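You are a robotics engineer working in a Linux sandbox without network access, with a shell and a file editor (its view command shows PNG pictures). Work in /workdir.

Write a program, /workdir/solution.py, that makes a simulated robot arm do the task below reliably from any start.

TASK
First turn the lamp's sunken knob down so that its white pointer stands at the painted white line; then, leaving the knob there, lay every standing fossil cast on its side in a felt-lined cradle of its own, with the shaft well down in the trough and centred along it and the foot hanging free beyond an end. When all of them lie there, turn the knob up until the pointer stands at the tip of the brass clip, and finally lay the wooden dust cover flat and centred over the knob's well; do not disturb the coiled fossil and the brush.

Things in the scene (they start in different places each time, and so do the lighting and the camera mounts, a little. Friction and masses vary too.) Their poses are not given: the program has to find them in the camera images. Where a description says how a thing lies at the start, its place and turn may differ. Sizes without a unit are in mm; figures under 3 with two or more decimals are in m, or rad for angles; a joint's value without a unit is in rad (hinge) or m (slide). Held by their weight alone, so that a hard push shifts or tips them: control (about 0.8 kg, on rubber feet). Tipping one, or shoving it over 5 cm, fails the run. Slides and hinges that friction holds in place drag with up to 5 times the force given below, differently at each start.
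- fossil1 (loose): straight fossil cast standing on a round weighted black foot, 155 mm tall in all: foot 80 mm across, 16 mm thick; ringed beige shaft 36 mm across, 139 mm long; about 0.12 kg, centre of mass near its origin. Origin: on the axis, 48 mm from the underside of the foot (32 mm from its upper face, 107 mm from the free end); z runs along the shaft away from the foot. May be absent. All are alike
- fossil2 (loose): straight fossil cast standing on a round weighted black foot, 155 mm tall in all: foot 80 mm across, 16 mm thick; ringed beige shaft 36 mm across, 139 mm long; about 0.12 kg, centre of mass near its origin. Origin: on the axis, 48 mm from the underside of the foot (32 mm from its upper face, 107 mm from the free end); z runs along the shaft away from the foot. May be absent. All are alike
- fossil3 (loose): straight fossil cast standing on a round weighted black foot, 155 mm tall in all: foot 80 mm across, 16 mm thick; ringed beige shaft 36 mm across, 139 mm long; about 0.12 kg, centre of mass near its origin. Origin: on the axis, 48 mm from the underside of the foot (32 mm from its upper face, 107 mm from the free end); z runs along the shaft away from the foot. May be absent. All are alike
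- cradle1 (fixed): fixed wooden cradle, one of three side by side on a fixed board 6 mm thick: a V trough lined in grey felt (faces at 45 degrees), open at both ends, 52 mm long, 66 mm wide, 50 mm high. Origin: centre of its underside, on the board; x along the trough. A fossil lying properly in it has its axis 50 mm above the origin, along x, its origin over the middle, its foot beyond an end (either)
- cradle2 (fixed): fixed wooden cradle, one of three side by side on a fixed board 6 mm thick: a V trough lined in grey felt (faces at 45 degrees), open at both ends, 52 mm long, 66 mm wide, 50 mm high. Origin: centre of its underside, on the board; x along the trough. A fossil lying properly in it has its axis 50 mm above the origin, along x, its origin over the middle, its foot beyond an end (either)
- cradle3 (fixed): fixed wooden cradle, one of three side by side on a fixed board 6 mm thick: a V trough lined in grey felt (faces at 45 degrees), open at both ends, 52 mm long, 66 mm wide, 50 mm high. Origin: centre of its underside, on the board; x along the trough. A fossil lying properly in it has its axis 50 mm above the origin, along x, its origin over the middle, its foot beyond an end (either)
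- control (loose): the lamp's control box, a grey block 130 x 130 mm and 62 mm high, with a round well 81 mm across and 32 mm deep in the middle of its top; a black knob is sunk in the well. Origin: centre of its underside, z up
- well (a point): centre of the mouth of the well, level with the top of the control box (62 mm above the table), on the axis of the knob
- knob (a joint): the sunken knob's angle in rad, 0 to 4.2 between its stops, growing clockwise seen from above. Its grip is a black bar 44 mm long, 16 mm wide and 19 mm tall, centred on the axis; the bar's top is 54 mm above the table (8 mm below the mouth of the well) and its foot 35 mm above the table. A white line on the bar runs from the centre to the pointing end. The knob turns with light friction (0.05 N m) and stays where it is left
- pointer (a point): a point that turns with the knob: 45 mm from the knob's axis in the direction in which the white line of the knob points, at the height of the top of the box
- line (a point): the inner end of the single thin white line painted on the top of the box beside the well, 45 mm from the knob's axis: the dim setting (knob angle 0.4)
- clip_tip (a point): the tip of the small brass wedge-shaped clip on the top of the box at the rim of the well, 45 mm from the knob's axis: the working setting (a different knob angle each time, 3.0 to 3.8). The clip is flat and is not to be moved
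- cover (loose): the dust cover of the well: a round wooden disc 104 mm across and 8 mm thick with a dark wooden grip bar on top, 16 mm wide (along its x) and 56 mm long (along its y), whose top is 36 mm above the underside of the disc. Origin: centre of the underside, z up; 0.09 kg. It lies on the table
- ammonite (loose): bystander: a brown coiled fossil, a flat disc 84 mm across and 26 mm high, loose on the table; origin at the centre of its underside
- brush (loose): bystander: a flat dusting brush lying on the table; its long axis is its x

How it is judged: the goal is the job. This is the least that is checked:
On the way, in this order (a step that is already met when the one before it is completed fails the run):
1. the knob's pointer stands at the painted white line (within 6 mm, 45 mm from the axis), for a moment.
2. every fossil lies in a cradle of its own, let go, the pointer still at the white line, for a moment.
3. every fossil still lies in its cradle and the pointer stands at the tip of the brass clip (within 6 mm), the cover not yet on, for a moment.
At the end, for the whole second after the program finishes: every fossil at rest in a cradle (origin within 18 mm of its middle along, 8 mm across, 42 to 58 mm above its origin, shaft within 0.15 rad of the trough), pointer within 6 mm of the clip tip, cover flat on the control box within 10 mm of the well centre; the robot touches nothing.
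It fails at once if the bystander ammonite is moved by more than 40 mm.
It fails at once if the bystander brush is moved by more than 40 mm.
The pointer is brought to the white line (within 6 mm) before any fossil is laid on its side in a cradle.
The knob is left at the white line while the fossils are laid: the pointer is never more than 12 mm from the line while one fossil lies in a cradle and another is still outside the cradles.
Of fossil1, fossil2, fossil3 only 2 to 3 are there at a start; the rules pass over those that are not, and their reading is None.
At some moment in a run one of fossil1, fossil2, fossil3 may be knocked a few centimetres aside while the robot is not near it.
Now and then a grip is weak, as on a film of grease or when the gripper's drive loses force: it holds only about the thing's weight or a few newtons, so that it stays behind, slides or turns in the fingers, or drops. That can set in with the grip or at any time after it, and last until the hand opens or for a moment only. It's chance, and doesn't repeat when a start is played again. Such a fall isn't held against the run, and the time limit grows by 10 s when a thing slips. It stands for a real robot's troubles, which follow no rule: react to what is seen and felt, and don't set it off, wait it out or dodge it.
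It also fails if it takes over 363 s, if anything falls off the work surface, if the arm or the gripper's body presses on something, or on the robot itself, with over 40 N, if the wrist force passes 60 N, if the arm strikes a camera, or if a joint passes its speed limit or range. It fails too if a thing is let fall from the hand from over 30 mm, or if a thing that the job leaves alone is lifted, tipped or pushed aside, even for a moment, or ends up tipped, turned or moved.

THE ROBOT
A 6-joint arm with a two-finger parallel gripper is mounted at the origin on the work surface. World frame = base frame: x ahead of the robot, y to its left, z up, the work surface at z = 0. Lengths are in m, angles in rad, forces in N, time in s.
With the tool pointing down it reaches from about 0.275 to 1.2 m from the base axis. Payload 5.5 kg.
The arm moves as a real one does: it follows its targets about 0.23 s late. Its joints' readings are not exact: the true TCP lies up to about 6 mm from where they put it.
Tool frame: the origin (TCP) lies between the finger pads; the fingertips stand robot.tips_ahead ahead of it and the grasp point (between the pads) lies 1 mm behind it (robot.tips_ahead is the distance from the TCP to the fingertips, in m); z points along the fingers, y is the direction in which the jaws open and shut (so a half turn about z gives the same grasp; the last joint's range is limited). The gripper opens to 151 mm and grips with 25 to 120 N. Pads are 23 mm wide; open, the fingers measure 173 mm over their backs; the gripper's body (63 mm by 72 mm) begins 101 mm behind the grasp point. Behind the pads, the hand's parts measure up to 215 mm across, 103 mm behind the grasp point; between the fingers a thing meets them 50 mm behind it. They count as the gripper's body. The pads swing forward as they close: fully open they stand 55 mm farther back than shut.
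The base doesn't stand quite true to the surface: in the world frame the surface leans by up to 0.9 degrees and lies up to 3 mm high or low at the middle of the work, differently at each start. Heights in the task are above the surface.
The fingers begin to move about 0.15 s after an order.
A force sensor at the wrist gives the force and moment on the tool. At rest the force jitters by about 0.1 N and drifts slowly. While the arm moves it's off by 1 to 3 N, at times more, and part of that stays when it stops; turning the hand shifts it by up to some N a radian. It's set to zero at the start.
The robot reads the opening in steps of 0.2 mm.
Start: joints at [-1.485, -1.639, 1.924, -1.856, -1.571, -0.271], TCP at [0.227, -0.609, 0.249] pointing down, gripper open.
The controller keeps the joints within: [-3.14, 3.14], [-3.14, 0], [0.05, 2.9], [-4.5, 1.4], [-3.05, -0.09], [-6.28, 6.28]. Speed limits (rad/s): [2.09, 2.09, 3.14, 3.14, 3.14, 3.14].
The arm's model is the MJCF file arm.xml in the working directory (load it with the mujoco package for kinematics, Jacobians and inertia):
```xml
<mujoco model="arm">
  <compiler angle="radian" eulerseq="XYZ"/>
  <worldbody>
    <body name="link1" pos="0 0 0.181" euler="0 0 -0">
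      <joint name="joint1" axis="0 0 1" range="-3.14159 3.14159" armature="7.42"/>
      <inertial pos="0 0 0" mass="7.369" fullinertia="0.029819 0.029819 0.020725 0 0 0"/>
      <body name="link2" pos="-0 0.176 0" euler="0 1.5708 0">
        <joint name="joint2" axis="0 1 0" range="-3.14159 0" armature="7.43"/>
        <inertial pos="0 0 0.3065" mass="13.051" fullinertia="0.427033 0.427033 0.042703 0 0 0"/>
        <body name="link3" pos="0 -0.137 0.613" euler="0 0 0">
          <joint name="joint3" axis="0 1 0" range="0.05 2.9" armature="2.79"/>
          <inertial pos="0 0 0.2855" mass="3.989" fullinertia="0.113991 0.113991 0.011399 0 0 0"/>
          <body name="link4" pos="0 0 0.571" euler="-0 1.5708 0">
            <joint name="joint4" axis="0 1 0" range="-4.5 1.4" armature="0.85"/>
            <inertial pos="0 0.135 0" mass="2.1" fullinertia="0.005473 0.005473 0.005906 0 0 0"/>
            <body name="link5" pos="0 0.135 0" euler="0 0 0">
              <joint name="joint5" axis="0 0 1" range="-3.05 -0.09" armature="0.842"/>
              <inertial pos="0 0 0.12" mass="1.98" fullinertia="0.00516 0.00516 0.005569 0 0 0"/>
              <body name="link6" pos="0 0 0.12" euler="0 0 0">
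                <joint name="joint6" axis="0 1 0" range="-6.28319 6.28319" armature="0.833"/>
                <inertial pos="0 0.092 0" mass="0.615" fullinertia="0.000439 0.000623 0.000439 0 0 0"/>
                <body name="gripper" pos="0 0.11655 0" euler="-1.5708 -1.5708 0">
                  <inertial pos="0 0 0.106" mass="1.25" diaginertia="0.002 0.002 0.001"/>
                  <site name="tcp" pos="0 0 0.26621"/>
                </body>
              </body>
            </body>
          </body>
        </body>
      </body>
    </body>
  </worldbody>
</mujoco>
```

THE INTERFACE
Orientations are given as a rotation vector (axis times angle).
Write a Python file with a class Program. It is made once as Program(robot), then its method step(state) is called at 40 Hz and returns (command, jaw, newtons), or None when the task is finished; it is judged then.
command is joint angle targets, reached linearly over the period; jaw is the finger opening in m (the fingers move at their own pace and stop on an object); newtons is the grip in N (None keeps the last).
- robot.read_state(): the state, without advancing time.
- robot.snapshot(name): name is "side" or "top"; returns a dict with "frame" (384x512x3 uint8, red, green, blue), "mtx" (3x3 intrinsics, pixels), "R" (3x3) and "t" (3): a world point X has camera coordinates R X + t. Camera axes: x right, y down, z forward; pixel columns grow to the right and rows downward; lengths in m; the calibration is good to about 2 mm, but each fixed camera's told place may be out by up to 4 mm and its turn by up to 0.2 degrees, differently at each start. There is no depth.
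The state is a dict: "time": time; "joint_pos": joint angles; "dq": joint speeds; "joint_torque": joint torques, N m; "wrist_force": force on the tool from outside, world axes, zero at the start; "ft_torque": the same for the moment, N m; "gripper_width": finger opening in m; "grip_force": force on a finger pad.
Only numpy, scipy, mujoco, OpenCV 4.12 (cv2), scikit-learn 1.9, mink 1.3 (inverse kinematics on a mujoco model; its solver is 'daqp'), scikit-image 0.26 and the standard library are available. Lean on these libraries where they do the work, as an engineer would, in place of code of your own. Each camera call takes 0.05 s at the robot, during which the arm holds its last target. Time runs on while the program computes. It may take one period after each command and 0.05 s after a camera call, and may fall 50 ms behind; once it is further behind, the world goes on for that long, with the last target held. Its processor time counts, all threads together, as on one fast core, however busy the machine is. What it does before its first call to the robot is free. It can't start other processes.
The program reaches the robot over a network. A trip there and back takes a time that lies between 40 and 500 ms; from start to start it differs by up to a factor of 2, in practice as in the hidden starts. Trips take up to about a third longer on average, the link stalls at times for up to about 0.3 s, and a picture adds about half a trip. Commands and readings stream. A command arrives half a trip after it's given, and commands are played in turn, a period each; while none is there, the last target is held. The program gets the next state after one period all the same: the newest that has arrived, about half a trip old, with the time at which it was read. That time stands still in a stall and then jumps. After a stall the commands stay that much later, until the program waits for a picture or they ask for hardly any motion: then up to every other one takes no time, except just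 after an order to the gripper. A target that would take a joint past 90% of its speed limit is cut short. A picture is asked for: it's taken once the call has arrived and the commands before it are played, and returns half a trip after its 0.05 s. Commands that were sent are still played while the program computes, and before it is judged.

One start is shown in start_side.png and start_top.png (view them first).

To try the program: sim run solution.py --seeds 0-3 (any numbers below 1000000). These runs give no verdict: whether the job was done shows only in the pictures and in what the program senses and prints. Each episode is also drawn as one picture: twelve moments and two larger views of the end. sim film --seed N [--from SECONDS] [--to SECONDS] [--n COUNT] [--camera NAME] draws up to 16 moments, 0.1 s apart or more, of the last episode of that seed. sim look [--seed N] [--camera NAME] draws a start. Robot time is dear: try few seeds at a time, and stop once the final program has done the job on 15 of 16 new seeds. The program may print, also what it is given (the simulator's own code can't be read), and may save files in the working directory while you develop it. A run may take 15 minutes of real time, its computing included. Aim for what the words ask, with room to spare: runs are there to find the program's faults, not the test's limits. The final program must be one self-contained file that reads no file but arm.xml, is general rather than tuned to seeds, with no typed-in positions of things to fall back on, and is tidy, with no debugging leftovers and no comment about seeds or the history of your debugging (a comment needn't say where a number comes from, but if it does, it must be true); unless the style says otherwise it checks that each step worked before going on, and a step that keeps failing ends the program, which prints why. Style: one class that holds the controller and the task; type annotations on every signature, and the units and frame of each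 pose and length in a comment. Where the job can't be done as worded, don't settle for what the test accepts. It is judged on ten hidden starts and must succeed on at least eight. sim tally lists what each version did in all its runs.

View /workdir/start_side.png

View /workdir/start_top.png

```bash
cd /workdir; ls -la; cat arm.xml; sim --help; sim run --help; sim look --help; sim film --help; nproc; python -V
```

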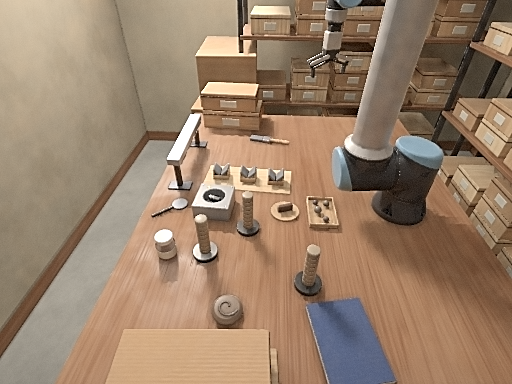

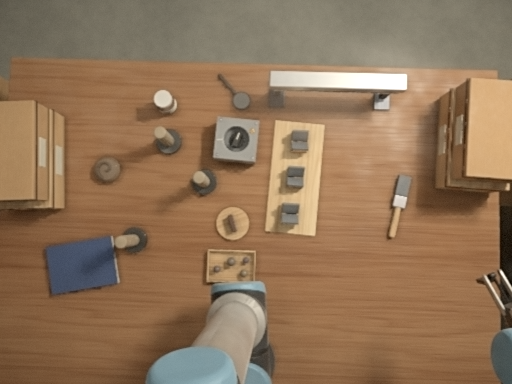

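```text
total 548
drwxr-xr-x  3 agent agent   4096 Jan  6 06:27 .
drwxr-xr-x 23 root  root    4096 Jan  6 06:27 ..
-rw-r--r--  1 agent agent   1917 Jan  1  1970 arm.xml
drwxr-xr-x  2 agent agent   4096 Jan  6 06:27 pics
-rw-r--r--  1 agent agent 302659 Jan  1  1970 start_side.png
-rw-r--r--  1 agent agent 240024 Jan  1  1970 start_top.png
<mujoco model="arm">
  <compiler angle="radian" eulerseq="XYZ"/>
  <worldbody>
    <body name="link1" pos="0 0 0.181" euler="0 0 -0">
      <joint name="joint1" axis="0 0 1" range="-3.14159 3.14159" armature="7.42"/>
      <inertial pos="0 0 0" mass="7.369" fullinertia="0.029819 0.029819 0.020725 0 0 0"/>
      <body name="link2" pos="-0 0.176 0" euler="0 1.5708 0">
        <joint name="joint2" axis="0 1 0" range="-3.14159 0" armature="7.43"/>
        <inertial pos="0 0 0.3065" mass="13.051" fullinertia="0.427033 0.427033 0.042703 0 0 0"/>
        <body name="link3" pos="0 -0.137 0.613" euler="0 0 0">
          <joint name="joint3" axis="0 1 0" range="0.05 2.9" armature="2.79"/>
          <inertial pos="0 0 0.2855" mass="3.989" fullinertia="0.113991 0.113991 0.011399 0 0 0"/>
          <body name="link4" pos="0 0 0.571" euler="-0 1.5708 0">
            <joint name="joint4" axis="0 1 0" range="-4.5 1.4" armature="0.85"/>
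            <inertial pos="0 0.135 0" mass="2.1" fullinertia="0.005473 0.005473 0.005906 0 0 0"/>
            <body name="link5" pos="0 0.135 0" euler="0 0 0">
              <joint name="joint5" axis="0 0 1" range="-3.05 -0.09" armature="0.842"/>
              <inertial pos="0 0 0.12" mass="1.98" fullinertia="0.00516 0.00516 0.005569 0 0 0"/>
              <body name="link6" pos="0 0 0.12" euler="0 0 0">
                <joint name="joint6" axis="0 1 0" range="-6.28319 6.28319" armature="0.833"/>
                <inertial pos="0 0.092 0" mass="0.615" fullinertia="0.000439 0.000623 0.000439 0 0 0"/>
                <body name="gripper" pos="0 0.11655 0" euler="-1.5708 -1.5708 0">
                  <inertial pos="0 0 0.106" mass="1.25" diaginertia="0.002 0.002 0.001"/>
                  <site name="tcp" pos="0 0 0.26621"/>
                </body>
              </body>
            </body>
          </body>
        </body>
      </body>
    </body>
  </worldbody>
</mujoco>usage: sim [-h] {run,look,film,tally} ...

positional arguments:
  {run,look,film,tally}

options:
  -h, --help            show this help message and exit
usage: sim run [-h] [--seeds SEEDS] [--film] program

positional arguments:
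  program

options:
  -h, --help     show this help message and exit
  --seeds SEEDS
  --film
usage: sim look [-h] [--seed SEED] [--camera CAMERA]

options:
  -h, --help       show this help message and exit
  --seed SEED
  --camera CAMERA
usage: sim film [-h] [--seed SEED] [--from START] [--to STOP] [--n N]
                [--camera CAMERA]

options:
  -h, --help       show this help message and exit
  --seed SEED
  --from START
  --to STOP
  --n N
  --camera CAMERA
4
Python 3.13.15
```

```bash
cd /workdir; for s in 0 1 2 3; do sim look --seed $s; done; ls pics; sim tally
```

```text
picture: /workdir/pics/look_1.png
picture: /workdir/pics/look_2.png
picture: /workdir/pics/look_3.png
picture: /workdir/pics/look_4.png
look_1.png
look_2.png
look_3.png
look_4.png
no runs yet
```

View /workdir/pics/look_1.png

View /workdir/pics/look_2.png

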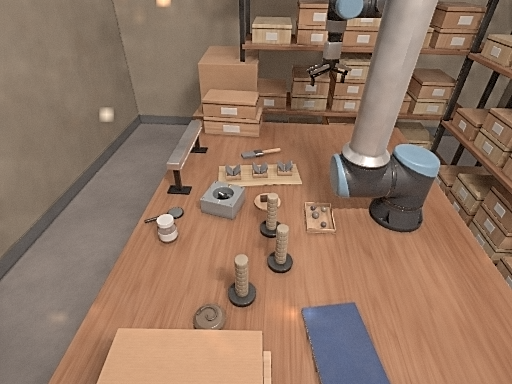

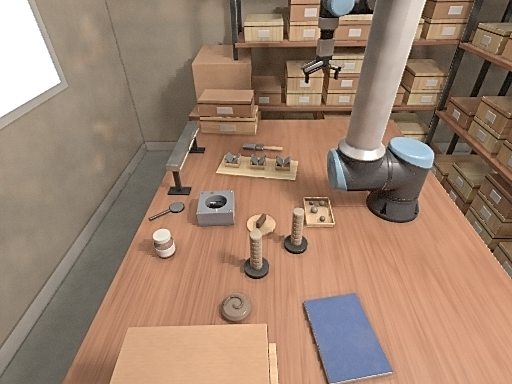

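```bash
cd /workdir; mkdir -p data dev; cat > dev/probe.py <<'E'
import numpy as np, pickle, glob, time
class Program:
    def __init__(s, robot):
        s.r=robot
        print([a for a in dir(robot) if not a.startswith('_')], robot.tips_ahead)
    def step(s, st):
        d={'state':st,'top':[],'side':[]}
        for i in range(4):
            for c in ('top','side'):
                d[c].append(s.r.snapshot(c))
        print(st, s.r.read_state()['time'])
        n=len(glob.glob('/workdir/data/p*.pkl'))
        import hashlib
        pickle.dump(d,open('/workdir/data/p_%s.pkl'%hashlib.md5(d['top'][0]['t'].tobytes()).hexdigest()[:6],'wb'))
        print(hashlib.md5(d['top'][0]['t'].tobytes()).hexdigest()[:6])
        for c in ('top','side'): print({k:v for k,v in d[c][0].items() if k!='frame'})
        return None
E
time sim run dev/probe.py --seeds 0-3; ls data pics
```

```text
seed 0: ran (3.13 s)
  peaks (forces smoothed over 0.04 s; joint_speed as a share of its limit): {'wrist_N': 0.04, 'joint_speed': 0.0}
  printed:
    ['MotionError', 'read_state', 'snapshot', 'tips_ahead'] 0.017
    {'time': 0.0, 'joint_pos': array([-1.48502399, -1.63871309,  1.92424574, -1.8562909 , -1.57080067,
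           -0.27106248]), 'dq': array([ 0.0015036 , -0.00087967, -0.00293165, -0.00143786, -0.00256005,
           -0.00010709]), 'joint_torque': array([-2.85352882e-01, -3.99752587e+01, -4.73920451e+01, -4.57754167e+00,
           -1.14750313e-02,  3.18498087e-03]), 'wrist_force': array([0., 0., 0.]), 'ft_torque': array([-5.15648641e-05, -7.25534112e-04,  4.38883130e-04]), 'grip_force': 0.0, 'gripper_width': 0.150722} 1.7667
    1a199a
    {'mtx': array([[426.9480161 ,   0.        , 248.0970155 ],
           [  0.        , 426.9480161 , 192.71301256],
           [  0.        ,   0.        ,   1.        ]]), 'R': array([[-0.00593488, -0.99996198, -0.00638929],
           [-0.99776273,  0.00634707, -0.06655255],
           [ 0.06659057,  0.00598001, -0.99776246]]), 't': array([-0.00363158,  0.5289867 ,  1.30344005])}
    {'mtx': array([[304.13283181,   0.        , 255.64406781],
           [  0.        , 304.13283181, 191.67310859],
           [  0.        ,   0.        ,   1.        ]]), 'R': array([[-0.99740615, -0.07035856,  0.01518678],
           [-0.0548268 ,  0.605923  , -0.79363174],
           [ 0.04663677, -0.79240583, -0.60820886]]), 't': array([0.52496071, 0.08721895, 1.15643798])}
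seed 1: ran (2.84 s)
  peaks (forces smoothed over 0.04 s; joint_speed as a share of its limit): {'wrist_N': 0.03, 'joint_speed': 0.0}
  printed:
    ['MotionError', 'read_state', 'snapshot', 'tips_ahead'] 0.017
    {'time': 0.0, 'joint_pos': array([-1.48499501, -1.6386865 ,  1.92420533, -1.85631977, -1.57079252,
           -0.27098547]), 'dq': array([-0.00054577,  0.00061395, -0.00270188, -0.00011905,  0.00316038,
            0.0024435 ]), 'joint_torque': array([ 5.20800485e-01, -4.06535181e+01, -4.72602525e+01, -4.55117841e+00,
            3.82186771e-02,  6.74975126e-03]), 'wrist_force': array([0., 0., 0.]), 'ft_torque': array([0.00840935, 0.00560591, 0.00316874]), 'grip_force': 0.0, 'gripper_width': 0.150722} 1.4667
    313ee7
    {'mtx': array([[426.9480161 ,   0.        , 248.0970155 ],
           [  0.        , 426.9480161 , 192.71301256],
           [  0.        ,   0.        ,   1.        ]]), 'R': array([[-2.02292022e-02, -9.99795335e-01, -2.60449623e-04],
           [-9.97801722e-01,  2.02053063e-02, -6.31147368e-02],
           [ 6.31070819e-02, -1.01688369e-03, -9.98006244e-01]]), 't': array([0.01660406, 0.52696577, 1.32607443])}
    {'mtx': array([[304.13283181,   0.        , 255.64406781],
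           [  0.        , 304.13283181, 191.67310859],
           [  0.        ,   0.        ,   1.        ]]), 'R': array([[-0.99914108, -0.04107161, -0.00549698],
           [-0.02063048,  0.60808847, -0.79360115],
           [ 0.03593712, -0.79280611, -0.6084135 ]]), 't': array([0.52498346, 0.05897193, 1.18096334])}
seed 2: ran (3.02 s)
  peaks (forces smoothed over 0.04 s; joint_speed as a share of its limit): {'wrist_N': 0.03, 'joint_speed': 0.0}
  printed:
    ['MotionError', 'read_state', 'snapshot', 'tips_ahead'] 0.017
    {'time': 0.0, 'joint_pos': array([-1.48495582, -1.63868554,  1.92422403, -1.85629347, -1.57082408,
           -0.27096197]), 'dq': array([-0.00084804, -0.00130156,  0.0017339 ,  0.00111188,  0.00139084,
           -0.0021823 ]), 'joint_torque': array([-4.72008447e-01, -3.98383702e+01, -4.74191569e+01, -4.58350402e+00,
           -1.96899876e-02, -5.36643056e-03]), 'wrist_force': array([0., 0., 0.]), 'ft_torque': array([-0.00012909,  0.0012217 ,  0.00092127]), 'grip_force': 0.0, 'gripper_width': 0.150722} 1.6667
    5bb43c
    {'mtx': array([[426.9480161 ,   0.        , 248.0970155 ],
           [  0.        , 426.9480161 , 192.71301256],
           [  0.        ,   0.        ,   1.        ]]), 'R': array([[ 0.01488566, -0.99979984,  0.01336774],
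           [-0.99716619, -0.01582979, -0.07354589],
           [ 0.07374277, -0.01223508, -0.99720224]]), 't': array([-0.01462382,  0.53051782,  1.32264241])}
    {'mtx': array([[304.13283181,   0.        , 255.64406781],
           [  0.        , 304.13283181, 191.67310859],
           [  0.        ,   0.        ,   1.        ]]), 'R': array([[-9.96898278e-01, -7.86995525e-02,  4.51412260e-04],
           [-4.91390209e-02,  6.17950033e-01, -7.84680262e-01],
           [ 6.14750352e-02, -7.82268584e-01, -6.19900542e-01]]), 't': array([0.53765325, 0.08385666, 1.18282247])}
seed 3: ran (3.22 s)
  peaks (forces smoothed over 0.04 s; joint_speed as a share of its limit): {'wrist_N': 0.03, 'joint_speed': 0.0}
  printed:
    ['MotionError', 'read_state', 'snapshot', 'tips_ahead'] 0.017
    {'time': 0.0, 'joint_pos': array([-1.48498392, -1.63869075,  1.92419517, -1.8562971 , -1.57075329,
           -0.27100089]), 'dq': array([-0.0014031 ,  0.00166762, -0.00093802,  0.00251908, -0.0015853 ,
           -0.0016853 ]), 'joint_torque': array([-7.09202147e-01, -4.04426030e+01, -4.73075555e+01, -4.55337759e+00,
           -5.30547669e-02, -9.44478198e-04]), 'wrist_force': array([0., 0., 0.]), 'ft_torque': array([-0.00662022,  0.00103691,  0.00504676]), 'grip_force': 0.0, 'gripper_width': 0.150722} 1.8583
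    9c1d1f
    {'mtx': array([[426.9480161 ,   0.        , 248.0970155 ],
           [  0.        , 426.9480161 , 192.71301256],
           [  0.        ,   0.        ,   1.        ]]), 'R': array([[ 0.02349946, -0.99964225, -0.01277325],
           [-0.9979656 , -0.02269878, -0.05957703],
           [ 0.05926578,  0.01414729, -0.99814198]]), 't': array([0.00857213, 0.50830117, 1.32869853])}
    {'mtx': array([[304.13283181,   0.        , 255.64406781],
           [  0.        , 304.13283181, 191.67310859],
           [  0.        ,   0.        ,   1.        ]]), 'R': array([[-0.99770142, -0.06738763, -0.00712606],
           [-0.03352177,  0.58220722, -0.81234909],
           [ 0.05889112, -0.81024296, -0.58312792]]), 't': array([0.50933809, 0.08912989, 1.16391957])}
4 run
data:
p_1a199a.pkl
p_313ee7.pkl
p_5bb43c.pkl
p_9c1d1f.pkl

pics:
look_1.png
look_2.png
look_3.png
look_4.png

real	0m4.753s
user	0m0.027s
sys	0m0.000s
```

```bash
cd /workdir; cat > dev/v.py <<'E'
import pickle,cv2,numpy as np
ids=['1a199a','313ee7','5bb43c','9c1d1f']
T=[];S=[]
for i in ids:
    d=pickle.load(open(f'data/p_{i}.pkl','rb'))
    f=np.array([x['frame'] for x in d['top']],float); print(f.std(0).mean(), f.mean((1,2,3)), [x['t'] for x in d['top']][:2])
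    T.append(cv2.resize(f.mean(0).astype(np.uint8)[60:300,70:430],None,fx=2.7,fy=2.7,interpolation=cv2.INTER_CUBIC))
    f=np.array([x['frame'] for x in d['side']],float)
    S.append(cv2.resize(f.mean(0).astype(np.uint8)[130:330,130:380],None,fx=3.8,fy=3.8,interpolation=cv2.INTER_CUBIC))
for n,L in(('t',T),('s',S)):
    cv2.imwrite(f'pics/{n}.png',np.vstack([np.hstack(L[:2]),np.hstack(L[2:])])[...,::-1])
E
python dev/v.py
```

View /workdir/pics/t.png

View /workdir/pics/s.png

```text
1.1511814116454553 [114.85899014 114.85660638 114.85498386 114.85336643] [array([-0.00363158,  0.5289867 ,  1.30344005]), array([-0.00363158,  0.5289867 ,  1.30344005])]
1.161302052514072 [113.96528795 113.97007751 113.96933831 113.96773614] [array([0.01660406, 0.52696577, 1.32607443]), array([0.01660406, 0.52696577, 1.32607443])]
1.2881324605144195 [98.44682312 98.44184536 98.44813029 98.44440545] [array([-0.01462382,  0.53051782,  1.32264241]), array([-0.01462382,  0.53051782,  1.32264241])]
1.17570433126175 [112.15871853 112.16088359 112.1602122  112.15836419] [array([0.00857213, 0.50830117, 1.32869853]), array([0.00857213, 0.50830117, 1.32869853])]
```

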